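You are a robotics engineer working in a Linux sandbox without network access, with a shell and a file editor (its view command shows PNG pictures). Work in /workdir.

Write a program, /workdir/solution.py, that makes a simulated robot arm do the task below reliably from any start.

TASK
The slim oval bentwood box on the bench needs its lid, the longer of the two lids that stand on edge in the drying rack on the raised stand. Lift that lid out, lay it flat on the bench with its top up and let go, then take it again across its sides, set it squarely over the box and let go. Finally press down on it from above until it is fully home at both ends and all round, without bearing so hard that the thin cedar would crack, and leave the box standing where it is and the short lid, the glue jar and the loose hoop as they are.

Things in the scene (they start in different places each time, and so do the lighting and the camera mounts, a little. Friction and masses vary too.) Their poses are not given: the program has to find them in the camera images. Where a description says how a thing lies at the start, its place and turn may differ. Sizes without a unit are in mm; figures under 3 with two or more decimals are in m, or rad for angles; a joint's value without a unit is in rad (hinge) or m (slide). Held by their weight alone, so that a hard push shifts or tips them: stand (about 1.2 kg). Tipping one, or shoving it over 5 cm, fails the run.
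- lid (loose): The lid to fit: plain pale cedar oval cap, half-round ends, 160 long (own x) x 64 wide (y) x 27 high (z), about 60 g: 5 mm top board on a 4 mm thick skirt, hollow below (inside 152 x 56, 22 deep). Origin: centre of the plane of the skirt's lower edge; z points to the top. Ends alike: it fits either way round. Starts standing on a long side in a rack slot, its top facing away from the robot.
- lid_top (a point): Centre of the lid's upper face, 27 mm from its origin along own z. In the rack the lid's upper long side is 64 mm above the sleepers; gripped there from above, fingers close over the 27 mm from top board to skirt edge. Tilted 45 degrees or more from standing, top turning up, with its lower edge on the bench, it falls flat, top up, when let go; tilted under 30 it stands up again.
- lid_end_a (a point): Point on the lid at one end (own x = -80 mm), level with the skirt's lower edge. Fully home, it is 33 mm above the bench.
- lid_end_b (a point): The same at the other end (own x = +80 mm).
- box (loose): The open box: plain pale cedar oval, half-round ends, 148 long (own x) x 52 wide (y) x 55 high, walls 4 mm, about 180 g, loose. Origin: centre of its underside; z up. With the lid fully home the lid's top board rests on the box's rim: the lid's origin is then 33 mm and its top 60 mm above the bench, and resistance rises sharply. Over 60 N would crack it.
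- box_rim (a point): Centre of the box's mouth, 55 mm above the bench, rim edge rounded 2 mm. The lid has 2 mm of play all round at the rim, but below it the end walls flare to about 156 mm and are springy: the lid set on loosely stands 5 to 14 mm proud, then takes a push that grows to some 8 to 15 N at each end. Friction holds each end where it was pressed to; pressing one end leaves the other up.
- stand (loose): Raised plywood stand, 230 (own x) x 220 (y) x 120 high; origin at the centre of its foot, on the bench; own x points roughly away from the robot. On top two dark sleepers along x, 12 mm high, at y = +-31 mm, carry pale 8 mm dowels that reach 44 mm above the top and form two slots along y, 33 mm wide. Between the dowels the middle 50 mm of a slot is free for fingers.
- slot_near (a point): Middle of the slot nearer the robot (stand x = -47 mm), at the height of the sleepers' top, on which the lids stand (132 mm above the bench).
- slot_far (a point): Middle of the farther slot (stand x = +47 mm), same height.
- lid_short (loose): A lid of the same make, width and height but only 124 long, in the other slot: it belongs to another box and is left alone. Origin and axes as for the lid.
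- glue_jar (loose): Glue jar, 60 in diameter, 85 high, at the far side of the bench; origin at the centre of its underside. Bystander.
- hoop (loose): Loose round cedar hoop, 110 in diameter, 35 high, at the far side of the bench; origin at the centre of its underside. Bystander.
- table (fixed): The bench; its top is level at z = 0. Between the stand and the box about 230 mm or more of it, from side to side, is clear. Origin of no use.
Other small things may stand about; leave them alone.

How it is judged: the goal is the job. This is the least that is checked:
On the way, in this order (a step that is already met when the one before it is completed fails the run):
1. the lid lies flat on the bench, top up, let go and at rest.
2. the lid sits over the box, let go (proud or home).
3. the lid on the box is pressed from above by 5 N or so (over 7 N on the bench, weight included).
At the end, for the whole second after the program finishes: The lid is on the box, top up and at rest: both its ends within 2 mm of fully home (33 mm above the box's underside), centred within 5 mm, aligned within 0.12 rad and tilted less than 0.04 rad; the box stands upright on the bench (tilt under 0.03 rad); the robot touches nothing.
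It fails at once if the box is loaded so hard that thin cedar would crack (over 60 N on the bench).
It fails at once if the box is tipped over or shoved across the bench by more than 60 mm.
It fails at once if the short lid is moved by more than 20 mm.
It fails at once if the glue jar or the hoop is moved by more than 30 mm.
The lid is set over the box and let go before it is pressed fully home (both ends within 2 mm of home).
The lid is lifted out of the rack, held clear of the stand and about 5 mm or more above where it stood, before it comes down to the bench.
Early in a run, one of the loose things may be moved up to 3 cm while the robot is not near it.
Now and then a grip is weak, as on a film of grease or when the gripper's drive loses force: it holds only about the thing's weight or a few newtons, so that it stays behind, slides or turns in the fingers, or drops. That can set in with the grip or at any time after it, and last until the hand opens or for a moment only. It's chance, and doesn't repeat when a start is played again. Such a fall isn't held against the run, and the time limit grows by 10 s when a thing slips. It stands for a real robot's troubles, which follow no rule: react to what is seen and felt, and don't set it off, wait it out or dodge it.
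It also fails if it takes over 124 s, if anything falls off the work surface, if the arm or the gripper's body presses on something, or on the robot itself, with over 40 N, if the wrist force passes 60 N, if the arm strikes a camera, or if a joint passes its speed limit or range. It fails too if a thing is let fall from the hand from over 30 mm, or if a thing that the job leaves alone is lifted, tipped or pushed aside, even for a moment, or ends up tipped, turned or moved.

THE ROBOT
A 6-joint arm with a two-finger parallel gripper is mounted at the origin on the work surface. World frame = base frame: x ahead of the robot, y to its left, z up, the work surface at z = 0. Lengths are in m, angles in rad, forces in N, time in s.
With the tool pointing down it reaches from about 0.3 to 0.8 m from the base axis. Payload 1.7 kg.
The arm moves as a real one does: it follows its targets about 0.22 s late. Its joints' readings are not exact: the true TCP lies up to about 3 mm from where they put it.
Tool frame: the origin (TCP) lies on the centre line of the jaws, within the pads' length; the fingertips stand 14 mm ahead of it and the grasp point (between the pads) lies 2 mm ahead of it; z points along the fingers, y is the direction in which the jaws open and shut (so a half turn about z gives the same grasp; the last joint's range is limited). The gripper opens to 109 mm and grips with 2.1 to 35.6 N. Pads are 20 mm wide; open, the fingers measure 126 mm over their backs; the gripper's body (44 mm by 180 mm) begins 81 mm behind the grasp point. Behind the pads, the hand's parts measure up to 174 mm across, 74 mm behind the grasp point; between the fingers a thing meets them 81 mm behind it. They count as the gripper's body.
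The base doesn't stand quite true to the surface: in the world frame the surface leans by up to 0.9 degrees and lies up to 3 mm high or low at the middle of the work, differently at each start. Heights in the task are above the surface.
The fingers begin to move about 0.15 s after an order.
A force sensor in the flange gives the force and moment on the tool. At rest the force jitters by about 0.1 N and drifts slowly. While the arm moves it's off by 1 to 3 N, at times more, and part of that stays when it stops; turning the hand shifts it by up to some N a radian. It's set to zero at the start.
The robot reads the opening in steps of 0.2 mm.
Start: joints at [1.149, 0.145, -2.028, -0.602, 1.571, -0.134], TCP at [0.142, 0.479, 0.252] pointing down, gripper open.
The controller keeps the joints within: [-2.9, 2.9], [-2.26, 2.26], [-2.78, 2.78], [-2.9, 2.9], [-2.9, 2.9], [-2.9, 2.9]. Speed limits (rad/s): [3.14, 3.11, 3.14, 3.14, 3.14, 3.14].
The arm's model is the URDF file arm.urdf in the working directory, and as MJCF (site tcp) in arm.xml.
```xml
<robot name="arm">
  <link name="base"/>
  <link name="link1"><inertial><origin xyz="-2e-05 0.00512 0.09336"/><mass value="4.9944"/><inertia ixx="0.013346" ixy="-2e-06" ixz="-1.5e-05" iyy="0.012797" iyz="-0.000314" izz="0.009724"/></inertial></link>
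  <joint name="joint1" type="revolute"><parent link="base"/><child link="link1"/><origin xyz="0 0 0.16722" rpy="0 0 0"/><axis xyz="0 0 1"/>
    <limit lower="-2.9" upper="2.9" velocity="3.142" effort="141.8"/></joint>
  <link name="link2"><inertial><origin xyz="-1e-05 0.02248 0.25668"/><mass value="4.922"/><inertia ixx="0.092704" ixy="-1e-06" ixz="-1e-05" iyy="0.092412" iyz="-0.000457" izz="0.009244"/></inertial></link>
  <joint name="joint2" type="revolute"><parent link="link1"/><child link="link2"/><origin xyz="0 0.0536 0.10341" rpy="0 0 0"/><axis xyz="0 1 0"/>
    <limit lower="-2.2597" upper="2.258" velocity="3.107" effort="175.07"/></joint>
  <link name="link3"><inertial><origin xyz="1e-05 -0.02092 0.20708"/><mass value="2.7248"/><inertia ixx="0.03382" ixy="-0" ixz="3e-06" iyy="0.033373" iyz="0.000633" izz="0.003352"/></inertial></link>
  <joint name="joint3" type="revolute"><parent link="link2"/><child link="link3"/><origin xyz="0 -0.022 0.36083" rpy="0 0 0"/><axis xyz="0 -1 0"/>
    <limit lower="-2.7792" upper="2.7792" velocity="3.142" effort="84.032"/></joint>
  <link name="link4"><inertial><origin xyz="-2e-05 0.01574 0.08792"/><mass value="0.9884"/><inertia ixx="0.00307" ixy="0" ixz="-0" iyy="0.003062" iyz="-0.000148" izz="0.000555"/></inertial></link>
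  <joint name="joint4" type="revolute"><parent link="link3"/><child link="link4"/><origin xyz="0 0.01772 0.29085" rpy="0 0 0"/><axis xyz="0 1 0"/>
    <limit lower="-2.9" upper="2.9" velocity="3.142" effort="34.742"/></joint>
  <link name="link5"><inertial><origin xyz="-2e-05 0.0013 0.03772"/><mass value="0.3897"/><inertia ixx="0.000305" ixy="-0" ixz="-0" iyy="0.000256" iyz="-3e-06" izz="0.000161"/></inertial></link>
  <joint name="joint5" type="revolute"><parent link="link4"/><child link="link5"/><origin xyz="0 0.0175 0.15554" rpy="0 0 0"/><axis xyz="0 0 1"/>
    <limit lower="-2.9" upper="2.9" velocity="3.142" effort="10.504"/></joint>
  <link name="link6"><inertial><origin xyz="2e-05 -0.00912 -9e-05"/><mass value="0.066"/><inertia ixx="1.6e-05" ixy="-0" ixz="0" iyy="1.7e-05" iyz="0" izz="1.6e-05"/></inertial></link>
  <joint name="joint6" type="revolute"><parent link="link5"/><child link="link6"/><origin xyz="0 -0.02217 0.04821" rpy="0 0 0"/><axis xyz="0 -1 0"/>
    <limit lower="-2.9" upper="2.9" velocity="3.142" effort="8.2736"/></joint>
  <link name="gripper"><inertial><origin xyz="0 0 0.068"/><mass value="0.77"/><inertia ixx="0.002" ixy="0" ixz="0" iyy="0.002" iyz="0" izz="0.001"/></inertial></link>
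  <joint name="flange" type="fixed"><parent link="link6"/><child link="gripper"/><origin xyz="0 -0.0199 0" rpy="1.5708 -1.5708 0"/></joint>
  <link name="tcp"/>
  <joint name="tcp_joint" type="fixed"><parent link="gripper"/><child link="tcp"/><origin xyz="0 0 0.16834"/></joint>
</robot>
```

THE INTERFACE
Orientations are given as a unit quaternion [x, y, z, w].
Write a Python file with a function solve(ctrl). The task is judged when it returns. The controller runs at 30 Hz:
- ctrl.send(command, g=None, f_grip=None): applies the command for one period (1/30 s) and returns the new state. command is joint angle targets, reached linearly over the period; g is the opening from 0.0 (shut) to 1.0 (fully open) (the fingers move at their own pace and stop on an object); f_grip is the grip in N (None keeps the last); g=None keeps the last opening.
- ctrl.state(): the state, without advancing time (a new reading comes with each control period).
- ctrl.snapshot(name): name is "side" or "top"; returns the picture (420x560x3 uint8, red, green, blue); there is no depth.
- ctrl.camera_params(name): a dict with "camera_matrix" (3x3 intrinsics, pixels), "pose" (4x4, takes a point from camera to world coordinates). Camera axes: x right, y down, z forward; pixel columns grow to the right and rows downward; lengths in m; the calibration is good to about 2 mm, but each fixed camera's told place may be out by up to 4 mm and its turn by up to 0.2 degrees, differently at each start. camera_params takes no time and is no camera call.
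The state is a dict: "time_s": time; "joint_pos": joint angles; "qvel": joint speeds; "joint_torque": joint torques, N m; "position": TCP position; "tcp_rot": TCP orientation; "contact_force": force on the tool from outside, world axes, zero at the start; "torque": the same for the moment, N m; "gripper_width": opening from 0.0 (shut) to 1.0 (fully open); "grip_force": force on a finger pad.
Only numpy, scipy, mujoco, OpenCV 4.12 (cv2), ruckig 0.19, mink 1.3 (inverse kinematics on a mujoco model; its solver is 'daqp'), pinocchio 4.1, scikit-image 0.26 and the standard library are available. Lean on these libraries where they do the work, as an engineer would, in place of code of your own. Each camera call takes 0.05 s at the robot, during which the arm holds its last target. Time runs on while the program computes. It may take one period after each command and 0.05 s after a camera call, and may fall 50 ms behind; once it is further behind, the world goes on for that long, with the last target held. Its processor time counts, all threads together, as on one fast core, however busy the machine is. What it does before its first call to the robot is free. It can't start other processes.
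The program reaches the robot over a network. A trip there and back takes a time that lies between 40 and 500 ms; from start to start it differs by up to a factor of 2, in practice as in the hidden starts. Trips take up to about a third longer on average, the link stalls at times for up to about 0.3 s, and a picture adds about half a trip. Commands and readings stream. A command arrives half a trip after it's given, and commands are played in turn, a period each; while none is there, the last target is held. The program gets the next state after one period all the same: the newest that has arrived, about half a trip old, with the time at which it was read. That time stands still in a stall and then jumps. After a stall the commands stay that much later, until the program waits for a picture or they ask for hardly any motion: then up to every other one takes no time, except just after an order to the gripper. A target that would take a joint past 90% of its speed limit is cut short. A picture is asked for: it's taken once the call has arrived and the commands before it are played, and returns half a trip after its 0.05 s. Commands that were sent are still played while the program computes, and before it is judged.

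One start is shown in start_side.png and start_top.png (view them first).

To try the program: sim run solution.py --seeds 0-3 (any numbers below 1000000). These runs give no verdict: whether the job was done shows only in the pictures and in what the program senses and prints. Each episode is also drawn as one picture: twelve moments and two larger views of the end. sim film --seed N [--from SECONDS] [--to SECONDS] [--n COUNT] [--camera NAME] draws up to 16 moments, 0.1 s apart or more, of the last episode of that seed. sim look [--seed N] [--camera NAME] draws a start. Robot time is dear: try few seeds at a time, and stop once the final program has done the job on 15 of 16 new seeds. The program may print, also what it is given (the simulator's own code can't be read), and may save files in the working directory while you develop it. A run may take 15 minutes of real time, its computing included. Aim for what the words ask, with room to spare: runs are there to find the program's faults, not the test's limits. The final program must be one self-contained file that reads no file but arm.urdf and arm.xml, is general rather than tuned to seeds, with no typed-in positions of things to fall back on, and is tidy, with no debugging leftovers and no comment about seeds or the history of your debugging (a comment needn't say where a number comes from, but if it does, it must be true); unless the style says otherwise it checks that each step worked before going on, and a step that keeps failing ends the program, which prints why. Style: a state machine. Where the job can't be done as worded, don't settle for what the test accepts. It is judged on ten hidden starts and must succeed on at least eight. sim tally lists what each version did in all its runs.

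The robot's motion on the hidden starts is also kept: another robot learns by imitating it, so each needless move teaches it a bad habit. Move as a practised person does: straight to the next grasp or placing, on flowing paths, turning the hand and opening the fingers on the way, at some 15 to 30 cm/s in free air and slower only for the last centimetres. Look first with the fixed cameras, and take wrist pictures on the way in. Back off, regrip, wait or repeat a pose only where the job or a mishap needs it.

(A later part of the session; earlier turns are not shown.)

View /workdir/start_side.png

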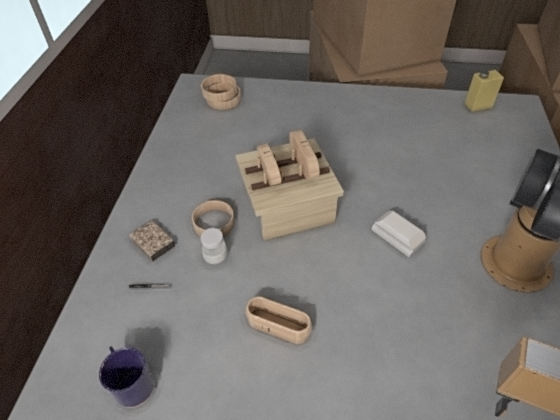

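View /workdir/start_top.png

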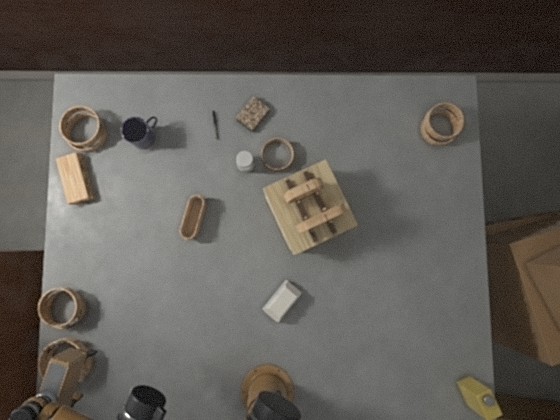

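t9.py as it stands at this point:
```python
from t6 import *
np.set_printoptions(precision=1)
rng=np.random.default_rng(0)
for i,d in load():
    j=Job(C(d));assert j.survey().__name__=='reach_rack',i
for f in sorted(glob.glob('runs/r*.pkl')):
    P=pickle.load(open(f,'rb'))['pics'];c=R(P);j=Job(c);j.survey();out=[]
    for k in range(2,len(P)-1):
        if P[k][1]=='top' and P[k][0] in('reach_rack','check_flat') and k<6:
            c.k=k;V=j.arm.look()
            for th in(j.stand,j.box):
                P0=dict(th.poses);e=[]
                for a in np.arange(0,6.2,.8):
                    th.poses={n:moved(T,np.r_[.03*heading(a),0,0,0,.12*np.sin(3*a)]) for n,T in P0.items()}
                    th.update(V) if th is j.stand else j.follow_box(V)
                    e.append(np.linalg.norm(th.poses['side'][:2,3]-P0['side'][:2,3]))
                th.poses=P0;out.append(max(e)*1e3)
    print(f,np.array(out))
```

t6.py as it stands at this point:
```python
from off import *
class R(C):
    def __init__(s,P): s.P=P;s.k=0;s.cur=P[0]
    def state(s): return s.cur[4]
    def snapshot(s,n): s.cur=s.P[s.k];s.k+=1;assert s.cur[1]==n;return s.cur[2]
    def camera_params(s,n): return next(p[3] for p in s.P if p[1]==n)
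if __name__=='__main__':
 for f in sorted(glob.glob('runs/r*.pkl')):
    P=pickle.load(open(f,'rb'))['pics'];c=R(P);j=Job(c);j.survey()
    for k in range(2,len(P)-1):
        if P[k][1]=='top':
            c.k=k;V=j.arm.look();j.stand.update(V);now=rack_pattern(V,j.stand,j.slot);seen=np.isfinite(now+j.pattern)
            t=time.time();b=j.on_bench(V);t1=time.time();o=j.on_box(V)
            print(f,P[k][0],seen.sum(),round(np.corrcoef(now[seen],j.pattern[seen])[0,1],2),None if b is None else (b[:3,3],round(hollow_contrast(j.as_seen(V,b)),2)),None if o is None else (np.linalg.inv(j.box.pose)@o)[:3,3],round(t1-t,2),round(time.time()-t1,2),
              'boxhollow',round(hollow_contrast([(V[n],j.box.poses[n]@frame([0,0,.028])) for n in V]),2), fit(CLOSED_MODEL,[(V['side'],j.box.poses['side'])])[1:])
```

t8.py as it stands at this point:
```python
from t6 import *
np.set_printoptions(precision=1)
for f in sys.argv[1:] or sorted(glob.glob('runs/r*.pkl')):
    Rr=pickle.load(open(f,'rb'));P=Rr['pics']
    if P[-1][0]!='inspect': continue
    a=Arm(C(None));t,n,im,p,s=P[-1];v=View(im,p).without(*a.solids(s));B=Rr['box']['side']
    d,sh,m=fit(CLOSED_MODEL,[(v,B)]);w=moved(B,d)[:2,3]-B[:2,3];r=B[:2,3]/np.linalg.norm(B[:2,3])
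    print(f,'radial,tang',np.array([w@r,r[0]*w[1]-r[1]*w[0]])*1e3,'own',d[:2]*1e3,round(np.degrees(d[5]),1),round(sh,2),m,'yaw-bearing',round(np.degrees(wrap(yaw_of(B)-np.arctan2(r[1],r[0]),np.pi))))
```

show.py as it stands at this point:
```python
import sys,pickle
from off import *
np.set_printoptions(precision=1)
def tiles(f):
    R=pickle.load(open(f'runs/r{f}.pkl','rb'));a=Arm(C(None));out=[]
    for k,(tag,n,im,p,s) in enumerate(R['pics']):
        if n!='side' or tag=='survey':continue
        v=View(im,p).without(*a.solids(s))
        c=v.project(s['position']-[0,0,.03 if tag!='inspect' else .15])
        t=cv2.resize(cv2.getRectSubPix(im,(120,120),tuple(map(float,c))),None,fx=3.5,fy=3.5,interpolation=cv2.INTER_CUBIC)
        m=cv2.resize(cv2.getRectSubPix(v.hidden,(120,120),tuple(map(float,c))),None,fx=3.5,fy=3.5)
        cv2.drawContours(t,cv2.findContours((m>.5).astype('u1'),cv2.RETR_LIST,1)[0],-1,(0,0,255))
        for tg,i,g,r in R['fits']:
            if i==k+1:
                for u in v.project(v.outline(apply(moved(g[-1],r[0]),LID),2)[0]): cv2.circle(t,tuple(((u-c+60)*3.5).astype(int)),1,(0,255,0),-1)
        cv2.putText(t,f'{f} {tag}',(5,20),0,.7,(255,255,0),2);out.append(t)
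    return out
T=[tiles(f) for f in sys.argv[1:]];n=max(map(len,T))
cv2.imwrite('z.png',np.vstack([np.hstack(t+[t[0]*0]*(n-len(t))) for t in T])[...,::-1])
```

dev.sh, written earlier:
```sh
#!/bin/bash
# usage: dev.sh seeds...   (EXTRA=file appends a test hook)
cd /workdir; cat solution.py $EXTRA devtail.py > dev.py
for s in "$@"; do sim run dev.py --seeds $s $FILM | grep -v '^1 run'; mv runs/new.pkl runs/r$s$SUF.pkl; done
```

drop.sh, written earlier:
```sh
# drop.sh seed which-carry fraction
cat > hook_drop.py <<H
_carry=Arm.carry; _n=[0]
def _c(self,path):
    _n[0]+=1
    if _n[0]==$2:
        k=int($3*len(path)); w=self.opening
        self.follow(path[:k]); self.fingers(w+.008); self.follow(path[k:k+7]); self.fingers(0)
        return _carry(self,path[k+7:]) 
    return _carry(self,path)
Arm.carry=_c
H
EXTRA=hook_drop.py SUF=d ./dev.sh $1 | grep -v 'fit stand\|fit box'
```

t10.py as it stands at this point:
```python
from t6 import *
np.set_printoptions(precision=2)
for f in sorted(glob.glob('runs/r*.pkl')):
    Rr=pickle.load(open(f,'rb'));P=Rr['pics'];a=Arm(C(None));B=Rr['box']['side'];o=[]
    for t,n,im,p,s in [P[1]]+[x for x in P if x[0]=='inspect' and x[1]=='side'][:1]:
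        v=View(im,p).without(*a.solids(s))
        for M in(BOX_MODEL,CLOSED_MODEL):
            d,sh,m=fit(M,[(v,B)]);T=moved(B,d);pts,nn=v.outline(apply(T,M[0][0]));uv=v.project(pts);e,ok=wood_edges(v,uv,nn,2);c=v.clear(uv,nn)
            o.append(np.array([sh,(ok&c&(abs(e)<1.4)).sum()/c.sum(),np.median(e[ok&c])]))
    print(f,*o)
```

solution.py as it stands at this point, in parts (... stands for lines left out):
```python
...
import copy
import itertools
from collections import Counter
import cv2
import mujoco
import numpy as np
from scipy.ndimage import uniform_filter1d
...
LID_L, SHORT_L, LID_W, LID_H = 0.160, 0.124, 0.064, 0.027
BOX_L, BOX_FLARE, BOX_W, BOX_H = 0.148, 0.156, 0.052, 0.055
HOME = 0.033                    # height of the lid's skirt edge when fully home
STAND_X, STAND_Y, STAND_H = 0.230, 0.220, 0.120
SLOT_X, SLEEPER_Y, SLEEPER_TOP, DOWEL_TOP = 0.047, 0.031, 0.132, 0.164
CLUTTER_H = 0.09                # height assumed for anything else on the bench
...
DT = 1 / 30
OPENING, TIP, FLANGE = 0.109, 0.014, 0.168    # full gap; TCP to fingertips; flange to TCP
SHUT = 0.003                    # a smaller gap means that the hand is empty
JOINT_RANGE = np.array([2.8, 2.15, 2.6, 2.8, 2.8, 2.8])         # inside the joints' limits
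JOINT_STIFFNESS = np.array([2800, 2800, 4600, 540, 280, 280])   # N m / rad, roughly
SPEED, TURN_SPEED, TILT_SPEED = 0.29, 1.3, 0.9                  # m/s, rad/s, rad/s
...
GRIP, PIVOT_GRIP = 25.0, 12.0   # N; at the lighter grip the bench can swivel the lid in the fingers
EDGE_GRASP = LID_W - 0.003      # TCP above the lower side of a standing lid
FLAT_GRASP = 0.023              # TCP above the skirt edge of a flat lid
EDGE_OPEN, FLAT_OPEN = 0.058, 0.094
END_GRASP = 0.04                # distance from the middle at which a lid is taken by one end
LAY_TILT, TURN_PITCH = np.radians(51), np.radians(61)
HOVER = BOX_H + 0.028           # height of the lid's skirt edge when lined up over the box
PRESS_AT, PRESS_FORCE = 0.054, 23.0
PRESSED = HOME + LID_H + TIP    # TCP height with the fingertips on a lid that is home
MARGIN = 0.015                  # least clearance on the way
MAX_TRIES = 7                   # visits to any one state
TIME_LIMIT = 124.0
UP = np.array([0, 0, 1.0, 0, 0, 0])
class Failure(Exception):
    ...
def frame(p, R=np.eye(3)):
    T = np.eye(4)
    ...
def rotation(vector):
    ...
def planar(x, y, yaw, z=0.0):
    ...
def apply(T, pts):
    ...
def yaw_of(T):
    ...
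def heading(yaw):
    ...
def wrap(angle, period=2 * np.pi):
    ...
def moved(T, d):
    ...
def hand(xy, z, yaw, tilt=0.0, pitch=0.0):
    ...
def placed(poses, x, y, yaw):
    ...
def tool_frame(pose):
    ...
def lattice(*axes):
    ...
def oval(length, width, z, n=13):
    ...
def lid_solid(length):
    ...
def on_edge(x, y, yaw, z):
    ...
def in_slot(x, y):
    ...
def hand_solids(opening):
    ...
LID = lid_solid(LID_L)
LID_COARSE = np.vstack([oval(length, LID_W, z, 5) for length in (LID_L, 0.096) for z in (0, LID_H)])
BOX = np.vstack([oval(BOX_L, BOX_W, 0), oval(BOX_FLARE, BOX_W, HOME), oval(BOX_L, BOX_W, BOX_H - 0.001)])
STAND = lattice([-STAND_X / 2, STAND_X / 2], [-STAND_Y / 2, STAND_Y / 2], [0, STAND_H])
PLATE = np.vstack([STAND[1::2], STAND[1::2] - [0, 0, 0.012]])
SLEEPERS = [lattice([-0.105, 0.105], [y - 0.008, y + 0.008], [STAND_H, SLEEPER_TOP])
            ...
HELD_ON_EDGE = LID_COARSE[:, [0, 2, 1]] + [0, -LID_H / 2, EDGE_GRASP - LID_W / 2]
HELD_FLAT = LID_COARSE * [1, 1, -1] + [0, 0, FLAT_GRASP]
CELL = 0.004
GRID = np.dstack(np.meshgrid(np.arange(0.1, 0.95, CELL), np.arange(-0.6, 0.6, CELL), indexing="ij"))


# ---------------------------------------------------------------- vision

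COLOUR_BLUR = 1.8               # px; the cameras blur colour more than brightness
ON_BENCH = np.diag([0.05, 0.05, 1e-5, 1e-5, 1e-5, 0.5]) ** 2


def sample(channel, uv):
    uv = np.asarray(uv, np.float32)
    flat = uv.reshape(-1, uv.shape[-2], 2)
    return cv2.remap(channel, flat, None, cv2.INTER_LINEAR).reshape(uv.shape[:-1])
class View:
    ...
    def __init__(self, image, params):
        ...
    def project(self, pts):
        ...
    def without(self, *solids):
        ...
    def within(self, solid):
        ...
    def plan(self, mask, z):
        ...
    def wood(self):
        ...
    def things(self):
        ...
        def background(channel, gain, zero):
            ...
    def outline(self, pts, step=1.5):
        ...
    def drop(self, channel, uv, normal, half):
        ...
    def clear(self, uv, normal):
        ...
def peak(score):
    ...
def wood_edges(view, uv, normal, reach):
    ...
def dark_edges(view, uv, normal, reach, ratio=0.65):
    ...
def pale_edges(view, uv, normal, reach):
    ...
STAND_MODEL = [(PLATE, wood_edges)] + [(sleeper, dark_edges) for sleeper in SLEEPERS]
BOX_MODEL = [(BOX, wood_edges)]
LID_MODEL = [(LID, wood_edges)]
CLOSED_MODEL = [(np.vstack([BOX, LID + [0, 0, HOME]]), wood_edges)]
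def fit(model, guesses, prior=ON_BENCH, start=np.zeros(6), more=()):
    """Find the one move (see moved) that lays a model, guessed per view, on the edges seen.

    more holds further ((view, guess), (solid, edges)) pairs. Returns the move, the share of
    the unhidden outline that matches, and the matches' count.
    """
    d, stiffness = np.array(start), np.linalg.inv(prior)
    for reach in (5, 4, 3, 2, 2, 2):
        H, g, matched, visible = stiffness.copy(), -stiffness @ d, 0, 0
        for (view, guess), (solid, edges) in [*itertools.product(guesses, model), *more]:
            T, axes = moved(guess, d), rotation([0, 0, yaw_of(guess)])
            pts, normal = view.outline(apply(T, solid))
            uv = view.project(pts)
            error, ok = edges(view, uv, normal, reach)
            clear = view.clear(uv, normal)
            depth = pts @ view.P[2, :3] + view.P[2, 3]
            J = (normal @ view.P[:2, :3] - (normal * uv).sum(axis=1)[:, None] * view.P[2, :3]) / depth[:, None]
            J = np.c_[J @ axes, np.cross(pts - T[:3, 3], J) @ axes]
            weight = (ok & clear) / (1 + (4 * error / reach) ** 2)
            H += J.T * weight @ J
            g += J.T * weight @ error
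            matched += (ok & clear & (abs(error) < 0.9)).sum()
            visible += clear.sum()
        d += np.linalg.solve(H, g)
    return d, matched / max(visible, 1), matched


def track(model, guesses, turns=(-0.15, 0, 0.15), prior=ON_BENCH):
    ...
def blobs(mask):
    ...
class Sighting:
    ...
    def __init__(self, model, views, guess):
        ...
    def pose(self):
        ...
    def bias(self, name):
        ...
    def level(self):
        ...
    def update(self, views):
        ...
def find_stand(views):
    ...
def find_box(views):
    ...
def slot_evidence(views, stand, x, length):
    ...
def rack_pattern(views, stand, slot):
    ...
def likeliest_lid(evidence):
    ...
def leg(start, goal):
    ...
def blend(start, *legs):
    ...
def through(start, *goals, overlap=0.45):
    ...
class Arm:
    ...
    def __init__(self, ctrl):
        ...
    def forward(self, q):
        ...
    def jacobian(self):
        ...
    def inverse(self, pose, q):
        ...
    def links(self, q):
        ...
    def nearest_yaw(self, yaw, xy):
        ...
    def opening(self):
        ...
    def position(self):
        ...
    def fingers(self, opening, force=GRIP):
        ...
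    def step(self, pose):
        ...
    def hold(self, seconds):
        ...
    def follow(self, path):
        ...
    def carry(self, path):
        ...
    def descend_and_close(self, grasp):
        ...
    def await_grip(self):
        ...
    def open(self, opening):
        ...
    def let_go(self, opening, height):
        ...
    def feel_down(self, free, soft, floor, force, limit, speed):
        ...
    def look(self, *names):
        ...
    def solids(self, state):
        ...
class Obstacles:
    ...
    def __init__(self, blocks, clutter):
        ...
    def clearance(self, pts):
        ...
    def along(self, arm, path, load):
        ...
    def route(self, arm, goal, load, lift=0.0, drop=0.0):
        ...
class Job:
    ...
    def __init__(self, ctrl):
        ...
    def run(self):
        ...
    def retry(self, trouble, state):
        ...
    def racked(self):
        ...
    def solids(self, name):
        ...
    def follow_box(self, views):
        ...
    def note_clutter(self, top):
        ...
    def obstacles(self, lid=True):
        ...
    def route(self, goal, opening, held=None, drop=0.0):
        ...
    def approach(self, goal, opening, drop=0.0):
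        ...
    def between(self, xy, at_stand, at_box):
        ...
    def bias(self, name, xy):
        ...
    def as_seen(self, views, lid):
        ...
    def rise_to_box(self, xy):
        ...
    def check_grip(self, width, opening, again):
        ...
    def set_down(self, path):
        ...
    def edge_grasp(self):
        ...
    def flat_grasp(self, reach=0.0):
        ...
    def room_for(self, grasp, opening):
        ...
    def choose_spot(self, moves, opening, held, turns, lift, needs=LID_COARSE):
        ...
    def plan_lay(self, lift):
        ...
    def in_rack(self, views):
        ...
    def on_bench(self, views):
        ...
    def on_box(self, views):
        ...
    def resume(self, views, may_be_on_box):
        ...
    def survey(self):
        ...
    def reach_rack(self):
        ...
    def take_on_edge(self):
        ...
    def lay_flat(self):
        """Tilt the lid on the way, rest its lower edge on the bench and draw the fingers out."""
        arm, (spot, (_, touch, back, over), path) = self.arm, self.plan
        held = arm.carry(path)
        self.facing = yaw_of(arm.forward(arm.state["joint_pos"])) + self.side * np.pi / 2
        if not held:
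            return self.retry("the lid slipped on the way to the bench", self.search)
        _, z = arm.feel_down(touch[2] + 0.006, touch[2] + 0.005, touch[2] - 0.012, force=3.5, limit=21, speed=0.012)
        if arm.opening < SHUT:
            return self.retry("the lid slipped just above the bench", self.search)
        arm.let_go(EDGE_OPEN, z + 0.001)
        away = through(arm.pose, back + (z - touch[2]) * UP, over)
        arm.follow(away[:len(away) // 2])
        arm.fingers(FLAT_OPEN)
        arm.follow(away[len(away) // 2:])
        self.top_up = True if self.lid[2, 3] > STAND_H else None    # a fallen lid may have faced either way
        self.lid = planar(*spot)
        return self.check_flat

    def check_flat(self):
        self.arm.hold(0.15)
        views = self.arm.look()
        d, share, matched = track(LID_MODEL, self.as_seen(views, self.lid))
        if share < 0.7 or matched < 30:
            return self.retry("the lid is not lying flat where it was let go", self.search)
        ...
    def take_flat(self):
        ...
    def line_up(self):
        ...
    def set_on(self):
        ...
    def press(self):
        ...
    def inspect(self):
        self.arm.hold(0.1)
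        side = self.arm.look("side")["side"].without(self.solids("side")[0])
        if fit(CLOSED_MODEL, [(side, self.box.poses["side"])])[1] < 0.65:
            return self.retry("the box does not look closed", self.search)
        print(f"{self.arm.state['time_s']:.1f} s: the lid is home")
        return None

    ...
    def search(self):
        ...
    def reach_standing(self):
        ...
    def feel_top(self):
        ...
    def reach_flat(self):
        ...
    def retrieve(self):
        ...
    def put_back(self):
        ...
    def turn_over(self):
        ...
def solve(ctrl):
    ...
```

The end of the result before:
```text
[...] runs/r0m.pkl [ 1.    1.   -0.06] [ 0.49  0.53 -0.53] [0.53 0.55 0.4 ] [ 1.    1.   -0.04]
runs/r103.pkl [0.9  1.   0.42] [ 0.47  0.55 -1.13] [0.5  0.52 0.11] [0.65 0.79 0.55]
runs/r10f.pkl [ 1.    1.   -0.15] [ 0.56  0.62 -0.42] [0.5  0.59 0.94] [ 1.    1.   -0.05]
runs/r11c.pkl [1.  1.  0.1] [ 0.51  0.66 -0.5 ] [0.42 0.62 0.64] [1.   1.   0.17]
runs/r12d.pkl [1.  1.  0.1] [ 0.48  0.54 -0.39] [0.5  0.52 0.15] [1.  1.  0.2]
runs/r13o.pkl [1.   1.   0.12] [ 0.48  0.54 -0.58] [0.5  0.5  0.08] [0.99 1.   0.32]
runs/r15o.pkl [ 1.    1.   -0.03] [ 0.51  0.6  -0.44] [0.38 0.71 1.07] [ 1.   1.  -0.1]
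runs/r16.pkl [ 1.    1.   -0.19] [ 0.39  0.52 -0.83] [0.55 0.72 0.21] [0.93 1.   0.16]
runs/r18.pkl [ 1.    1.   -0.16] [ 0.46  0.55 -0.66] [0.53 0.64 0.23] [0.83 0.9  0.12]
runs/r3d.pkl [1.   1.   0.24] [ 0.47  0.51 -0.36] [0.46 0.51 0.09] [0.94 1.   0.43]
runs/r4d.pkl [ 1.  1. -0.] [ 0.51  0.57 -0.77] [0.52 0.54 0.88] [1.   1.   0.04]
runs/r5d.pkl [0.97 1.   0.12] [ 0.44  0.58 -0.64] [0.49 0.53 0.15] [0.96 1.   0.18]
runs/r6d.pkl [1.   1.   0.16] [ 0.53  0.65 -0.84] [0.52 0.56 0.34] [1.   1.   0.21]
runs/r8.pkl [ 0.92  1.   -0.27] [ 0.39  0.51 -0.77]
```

```bash
cd /workdir; python - <<'E'
s=open('solution.py').read()
def rep(a,b):
    global s
    assert s.count(a)==1,(s.count(a),a); s=s.replace(a,b)
rep("(abs(error) < 0.9)","(abs(error) < EDGE_TOLERANCE)")
rep("ON_BENCH = np","EDGE_TOLERANCE = 1.3            # px; an edge this near to a model's outline matches it\nON_BENCH = np")
rep('''        if fit(CLOSED_MODEL, [(side, self.box.poses["side"])])[1] < 0.65:
''','''        closed, bare = (fit(model, [(side, self.box.poses["side"])])[1] for model in (CLOSED_MODEL, BOX_MODEL))
        if closed < max(bare, 0.55):
''')
open('solution.py','w').write(s)
E
python t9.py | awk '{printf "%s; ", $0}'; echo; python t10.py | cut -c1-200 | tail -16; cat > t11.py <<'E'
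from t6 import *
for f in sorted(glob.glob('runs/r*.pkl')):
    P=pickle.load(open(f,'rb'))['pics'];c=R(P);j=Job(c);j.survey();o=[]
    for k in range(2,len(P)-1):
        if P[k][1]=='top' and P[k][0] in('search','check_flat'):
            c.k=k;V=j.arm.look();b=j.on_bench(V)
            o.append((P[k][0][0],'rack' if j.in_rack(V) else ('box' if j.on_box(V) is not None else None) if b is None else 'flat' if b[2,2]>.5 else 'edge'))
    print(f,o)
E
python t11.py
```

```text
runs/r0.pkl [1.3 1.  0.6 0.5]; runs/r0m.pkl [1.3 1.  0.6 0.4]; runs/r103.pkl [0.7 0.3 0.7 0.7]; runs/r10f.pkl [0.8 0.4 0.4 0.5]; runs/r11c.pkl [0.5 0.4 0.5 0.4]; runs/r12d.pkl [1.2 0.2 0.7 0.7]; runs/r13o.pkl [0.8 0.2 0.7 0.6]; runs/r15o.pkl [1.4 0.9 0.6 0.4]; runs/r16.pkl [1.2 0.1 0.2 0.5]; runs/r18.pkl [0.7 0.1 0.7 0.5]; runs/r3d.pkl [0.6 0.1]; runs/r4d.pkl [0.9 0.2]; runs/r5d.pkl [1.9 0.2 0.7 0.4]; runs/r6d.pkl [1.1 1.3]; runs/r8.pkl [0.1 0.5 0.3 0.3]; 
runs/r0.pkl [ 1.    1.   -0.06] [ 0.53  0.53 -0.53] [0.54 0.55 0.4 ] [ 1.    1.   -0.04]
runs/r0m.pkl [ 1.    1.   -0.06] [ 0.53  0.53 -0.53] [0.55 0.55 0.4 ] [ 1.    1.   -0.04]
runs/r103.pkl [0.99 1.   0.42] [ 0.55  0.55 -1.13] [0.52 0.52 0.11] [0.74 0.79 0.55]
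runs/r10f.pkl [ 1.    1.   -0.15] [ 0.61  0.62 -0.42] [0.61 0.59 0.94] [ 1.    1.   -0.05]
runs/r11c.pkl [1.  1.  0.1] [ 0.65  0.66 -0.5 ] [0.6  0.62 0.64] [1.   1.   0.17]
runs/r12d.pkl [1.  1.  0.1] [ 0.53  0.54 -0.39] [0.52 0.52 0.15] [1.  1.  0.2]
runs/r13o.pkl [1.   1.   0.12] [ 0.52  0.54 -0.58] [0.5  0.5  0.08] [1.   1.   0.32]
runs/r15o.pkl [ 1.    1.   -0.03] [ 0.59  0.6  -0.44] [0.7  0.71 1.07] [ 1.   1.  -0.1]
runs/r16.pkl [ 1.    1.   -0.19] [ 0.51  0.52 -0.83] [0.67 0.72 0.21] [1.   1.   0.16]
runs/r18.pkl [ 1.    1.   -0.16] [ 0.54  0.55 -0.66] [0.6  0.64 0.23] [0.88 0.9  0.12]
runs/r3d.pkl [1.   1.   0.24] [ 0.5   0.51 -0.36] [0.5  0.51 0.09] [1.   1.   0.43]
runs/r4d.pkl [ 1.  1. -0.] [ 0.57  0.57 -0.77] [0.54 0.54 0.88] [1.   1.   0.04]
runs/r5d.pkl [1.   1.   0.12] [ 0.57  0.58 -0.64] [0.52 0.53 0.15] [1.   1.   0.18]
runs/r6d.pkl [1.   1.   0.16] [ 0.64  0.65 -0.84] [0.56 0.56 0.34] [1.   1.   0.21]
runs/r8.pkl [ 1.    1.   -0.27] [ 0.48  0.51 -0.77]
runs/r0.pkl [('c', 'flat')]
runs/r0m.pkl [('c', 'flat')]
runs/r103.pkl [('c', 'flat'), ('s', 'box'), ('s', 'box')]
runs/r10f.pkl [('c', 'flat'), ('s', 'flat'), ('c', 'flat')]
runs/r11c.pkl [('c', 'flat')]
runs/r12d.pkl [('c', 'flat'), ('s', 'flat'), ('c', 'flat')]
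runs/r13o.pkl [('c', 'flat'), ('s', 'box'), ('s', 'box'), ('c', 'flat')]
runs/r15o.pkl [('c', 'flat'), ('s', 'box'), ('s', 'box')]
runs/r16.pkl [('c', 'flat')]
runs/r18.pkl [('c', 'flat')]
runs/r3d.pkl [('s', 'flat')]
runs/r4d.pkl [('s', 'edge'), ('c', 'flat'), ('s', 'flat')]
runs/r5d.pkl [('c', 'flat'), ('s', 'flat'), ('c', 'flat')]
runs/r6d.pkl [('s', 'rack'), ('c', 'flat')]
runs/r8.pkl [('c', 'flat')]
```

```bash
cd /workdir; sim run solution.py --seeds 200-203 | grep -v printed; sim run solution.py --seeds 204-207 | grep -v printed
```

```text
seed 200: ran (30.37 s, 0.13 s of it while the program computed)
  peaks (forces smoothed over 0.04 s; joint_speed as a share of its limit): {'wrist_N': 30.3, 'joint_speed': 0.41}
    28.9 s: the lid is home
seed 201: ran (32.78 s, 0.14 s of it while the program computed)
  peaks (forces smoothed over 0.04 s; joint_speed as a share of its limit): {'wrist_N': 34.02, 'joint_speed': 0.43}
    31.3 s: the lid is home
seed 202: ran (30.27 s, 0.13 s of it while the program computed)
  peaks (forces smoothed over 0.04 s; joint_speed as a share of its limit): {'wrist_N': 31.41, 'joint_speed': 0.55}
    28.8 s: the lid is home
seed 203: ran (30.72 s, 0.13 s of it while the program computed)
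  peaks (forces smoothed over 0.04 s; joint_speed as a share of its limit): {'wrist_N': 31.79, 'joint_speed': 0.66}
    29.2 s: the lid is home
seed 200 drawn, picture: /workdir/pics/film_85_200.png
seed 201 drawn, picture: /workdir/pics/film_85_201.png
seed 202 drawn, picture: /workdir/pics/film_85_202.png
seed 203 drawn, picture: /workdir/pics/film_85_203.png
4 run
seed 204: ran (30.41 s, 0.14 s of it while the program computed)
  peaks (forces smoothed over 0.04 s; joint_speed as a share of its limit): {'wrist_N': 32.76, 'joint_speed': 0.61}
    29.0 s: the lid is home
seed 205: ran (31.57 s, 0.13 s of it while the program computed)
  peaks (forces smoothed over 0.04 s; joint_speed as a share of its limit): {'wrist_N': 30.17, 'joint_speed': 0.66}
    30.2 s: the lid is home
seed 206: ran (29.82 s, 0.13 s of it while the program computed)
  peaks (forces smoothed over 0.04 s; joint_speed as a share of its limit): {'wrist_N': 33.51, 'joint_speed': 0.61}
    28.4 s: the lid is home
seed 207: ran (30.27 s, 0.13 s of it while the program computed)
  peaks (forces smoothed over 0.04 s; joint_speed as a share of its limit): {'wrist_N': 31.0, 'joint_speed': 0.67}
    28.8 s: the lid is home
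seed 204 drawn, picture: /workdir/pics/film_89_204.png
seed 205 drawn, picture: /workdir/pics/film_89_205.png
seed 206 drawn, picture: /workdir/pics/film_89_206.png
seed 207 drawn, picture: /workdir/pics/film_89_207.png
4 run
```

```bash
cd /workdir; sim run solution.py --seeds 208-211 | grep -v printed; sim run solution.py --seeds 212-215 | grep -v printed; sim tally solution.py | tail -4
python - <<'E'
import cv2,glob,numpy as np
T=[]
for s in range(200,216):
    im=cv2.imread(glob.glob(f'pics/film_*_{s}.png')[0]);t=im[675+50:675+420,600+100:600+520].copy();cv2.putText(t,str(s),(5,25),0,.8,(0,255,255),2);T.append(cv2.resize(t,None,fx=1.2,fy=1.2))
cv2.imwrite('z.png',np.vstack([np.hstack(T[k*4:k*4+4]) for k in range(4)]))
E
```

View /workdir/z.png

```text
seed 208: ran (29.13 s, 0.13 s of it while the program computed)
  peaks (forces smoothed over 0.04 s; joint_speed as a share of its limit): {'wrist_N': 31.22, 'joint_speed': 0.64}
    27.7 s: the lid is home
seed 209: ran (33.57 s, 0.13 s of it while the program computed)
  peaks (forces smoothed over 0.04 s; joint_speed as a share of its limit): {'wrist_N': 32.13, 'joint_speed': 0.61}
    32.1 s: the lid is home
seed 210: ran (32.22 s, 0.13 s of it while the program computed)
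  peaks (forces smoothed over 0.04 s; joint_speed as a share of its limit): {'wrist_N': 35.3, 'joint_speed': 0.65}
    30.8 s: the lid is home
seed 211: ran (37.37 s, 0.13 s of it while the program computed)
  peaks (forces smoothed over 0.04 s; joint_speed as a share of its limit): {'wrist_N': 39.36, 'joint_speed': 0.49}
    23.7 s: the lid caught on the rim
    25.3 s: the lid caught on the rim
    35.9 s: the lid is home
seed 208 drawn, picture: /workdir/pics/film_93_208.png
seed 209 drawn, picture: /workdir/pics/film_93_209.png
seed 210 drawn, picture: /workdir/pics/film_93_210.png
seed 211 drawn, picture: /workdir/pics/film_93_211.png
4 run
seed 212: ran (31.64 s, 0.13 s of it while the program computed)
  peaks (forces smoothed over 0.04 s; joint_speed as a share of its limit): {'wrist_N': 30.88, 'joint_speed': 0.5}
    30.2 s: the lid is home
seed 213: ran (29.12 s, 0.13 s of it while the program computed)
  peaks (forces smoothed over 0.04 s; joint_speed as a share of its limit): {'wrist_N': 32.58, 'joint_speed': 0.6}
    27.7 s: the lid is home
seed 214: ran (33.81 s, 0.13 s of it while the program computed)
  peaks (forces smoothed over 0.04 s; joint_speed as a share of its limit): {'wrist_N': 31.24, 'joint_speed': 0.49}
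    32.4 s: the lid is home
seed 215: ran (31.47 s, 0.13 s of it while the program computed)
  peaks (forces smoothed over 0.04 s; joint_speed as a share of its limit): {'wrist_N': 34.08, 'joint_speed': 0.63}
    30.0 s: the lid is home
seed 212 drawn, picture: /workdir/pics/film_97_212.png
seed 213 drawn, picture: /workdir/pics/film_97_213.png
seed 214 drawn, picture: /workdir/pics/film_97_214.png
seed 215 drawn, picture: /workdir/pics/film_97_215.png
4 run
version 24, dev.py: 1 runs, on seeds 15; peak wrist force 37 N, highest fall 7 mm, largest shift of a thing to be left alone 5 mm
version 25, solution.py: 4 runs, on seeds 100-103; peak wrist force 32 N, highest fall 5 mm, largest shift of a thing to be left alone 5 mm
version 26, dev.py: 1 runs, on seeds 103; peak wrist force 31 N, highest fall 4 mm, largest shift of a thing to be left alone 4 mm
version 27, solution.py as it stands: 16 runs, on seeds 200-215; peak wrist force 39 N, highest fall 5 mm, largest shift of a thing to be left alone 9 mm
```

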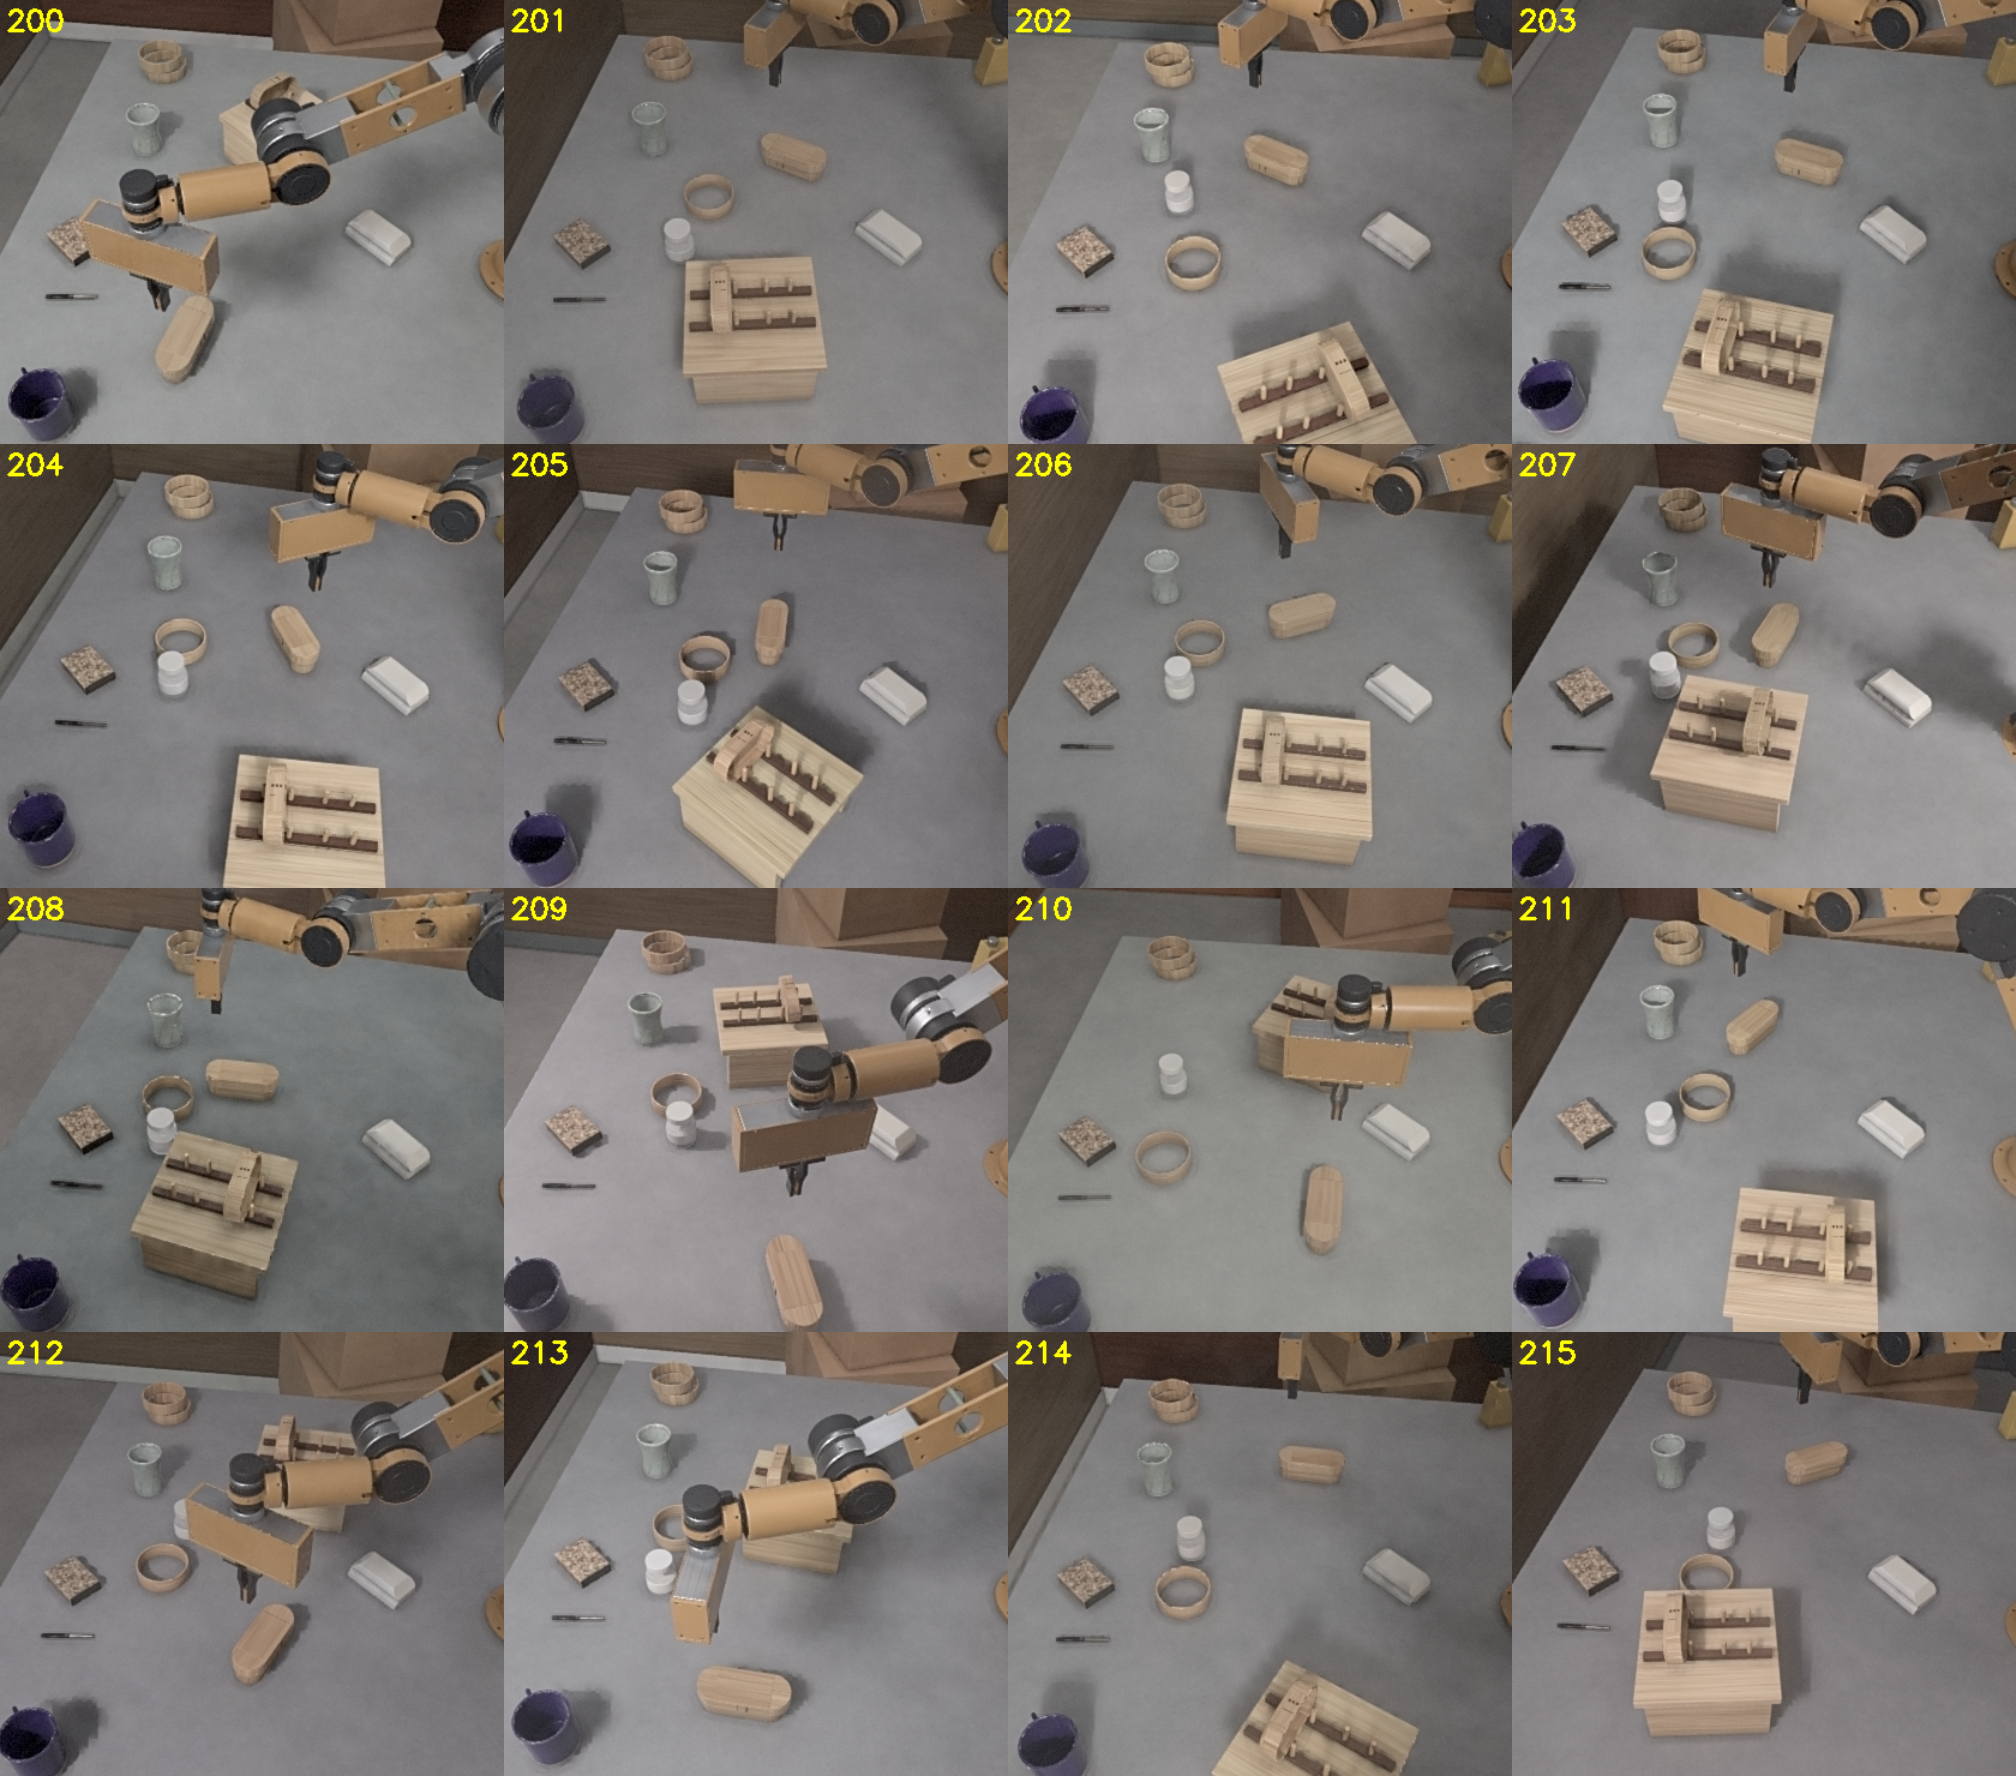

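```bash
cd /workdir; ./dev.sh 211; python t8.py runs/r211.pkl; python show.py 211; sim tally | tail -2
```

View /workdir/z.png

```text
seed 211: ran (31.83 s, 0.11 s of it while the program computed)
  peaks (forces smoothed over 0.04 s; joint_speed as a share of its limit): {'wrist_N': 34.43, 'joint_speed': 0.49}
  printed:
    30.4 s: the lid is home
    0.0 survey
    0.8 reach_rack
      fit stand d=[ 0.5 -0.7  0.  -0.   0.   0.3] 0.36 256
      fit box d=[ 0.4  0.4 -0.   0.  -0.  -0. ] 1.00 158
    4.8 take_on_edge
    6.4 lay_flat
      feel free=54.9 floor=36.9 -> True 47.0 in 2.2s w=[-1.26 -0.27  5.01  1.   -0.09  0.25]
    13.7 check_flat
      fit lid d=[-4.   1.6  0.  -0.   0.  -0.2] 1.00 107
      fit box d=[ 0.2  0.3  0.   0.  -0.  -0.1] 1.00 125
    14.8 take_flat
      fit lid d=[ 0.3 -2.4  0.  -0.   0.   0.2] 1.00 61
    16.7 line_up
      fit lid d=[ 1.7  1.2 -0.  -0.   0.  -0. ] 0.79 33
    19.6 set_on
      feel free=80.9 floor=65.9 -> False 68.5 in 1.7s w=[-0.12 -0.18  0.06 -0.05 -0.06  0.  ]
    22.0 press
      feel free=94.0 floor=54.0 -> True 74.0 in 2.5s w=[-6.54  3.42 26.23  0.95  1.22  0.11]
      feel free=88.0 floor=48.0 -> True 74.0 in 2.0s w=[-5.21  2.29 25.95  0.6   1.2  -0.09]
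    29.9 inspect
      fit stand d=[ 0.5 -2.6 -0.   0.  -0.   0.6] 1.00 89
      fit box d=[-0.2 -2.8  0.   0.   0.  -0.1] 0.57 47
seed 211 drawn, picture: /workdir/pics/film_98_211.png
runs/r211.pkl radial,tang [2.6 0.2] own [ 0.5 -2.6] 0.6 1.0 89 yaw-bearing 84
version 27, solution.py as it stands: 16 runs, on seeds 200-215; peak wrist force 39 N, highest fall 5 mm, largest shift of a thing to be left alone 9 mm
version 28, dev.py: 1 runs, on seeds 211; peak wrist force 34 N, highest fall 4 mm, largest shift of a thing to be left alone 3 mm
```

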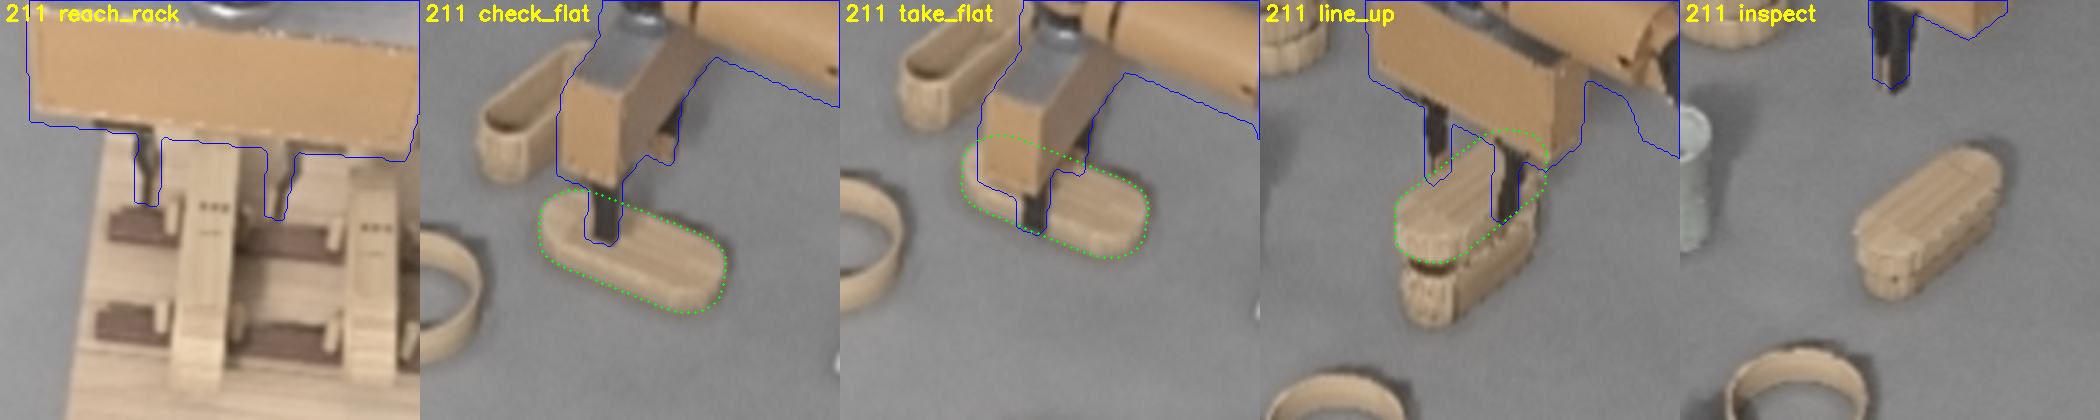

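```bash
cd /workdir; python - <<'E'
import cv2,numpy as np
a,b=(cv2.imread(f'pics/film_{k}_211.png')[675:] for k in(93,98))
d=np.clip(cv2.GaussianBlur(np.abs(a.astype('f')-b).sum(2),(0,0),1)*3,0,255).astype('u1')
cv2.imwrite('z.png',np.vstack([a,cv2.cvtColor(d,cv2.COLOR_GRAY2BGR)]))
E
mkdir -p dev && mv t[0-9]*.py m.py p.py e1.py ex.py ex.pkl mot.py vis.py h1.py h2.py hook_*.py probe.py off.py show.py lg.py last.py dev.py devtail.py dev.sh drop.sh A.npy a.png m_*.png data runs dev/; rm -rf __pycache__; grep -n -i 'seed\|debug\|pickle' solution.py; sim tally solution.py | tail -2; ls
```

View /workdir/z.png

```text
version 27, solution.py as it stands: 16 runs, on seeds 200-215; peak wrist force 39 N, highest fall 5 mm, largest shift of a thing to be left alone 9 mm
version 28, dev.py: 1 runs, on seeds 211; peak wrist force 34 N, highest fall 4 mm, largest shift of a thing to be left alone 3 mm
arm.urdf
arm.xml
dev
pics
solution.py
start_side.png
start_top.png
z.png
```

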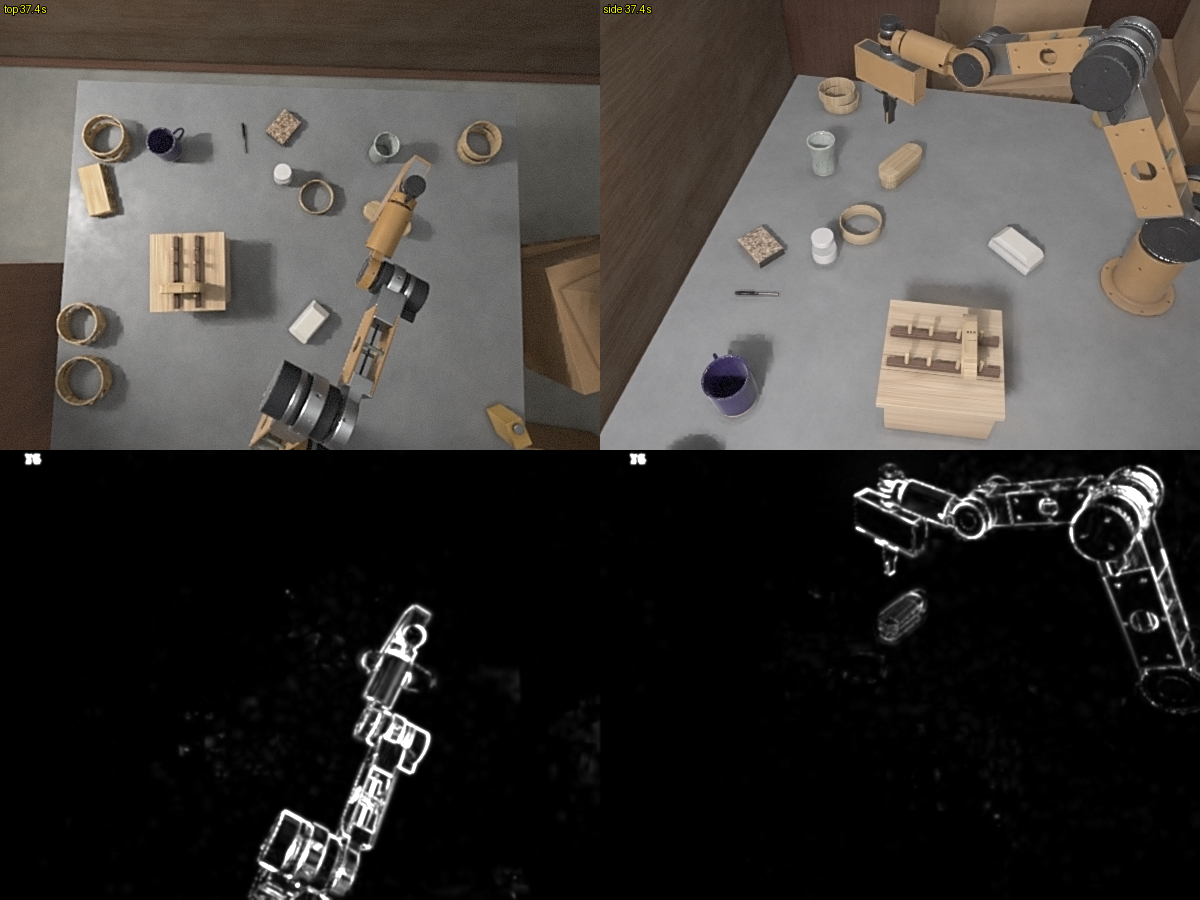

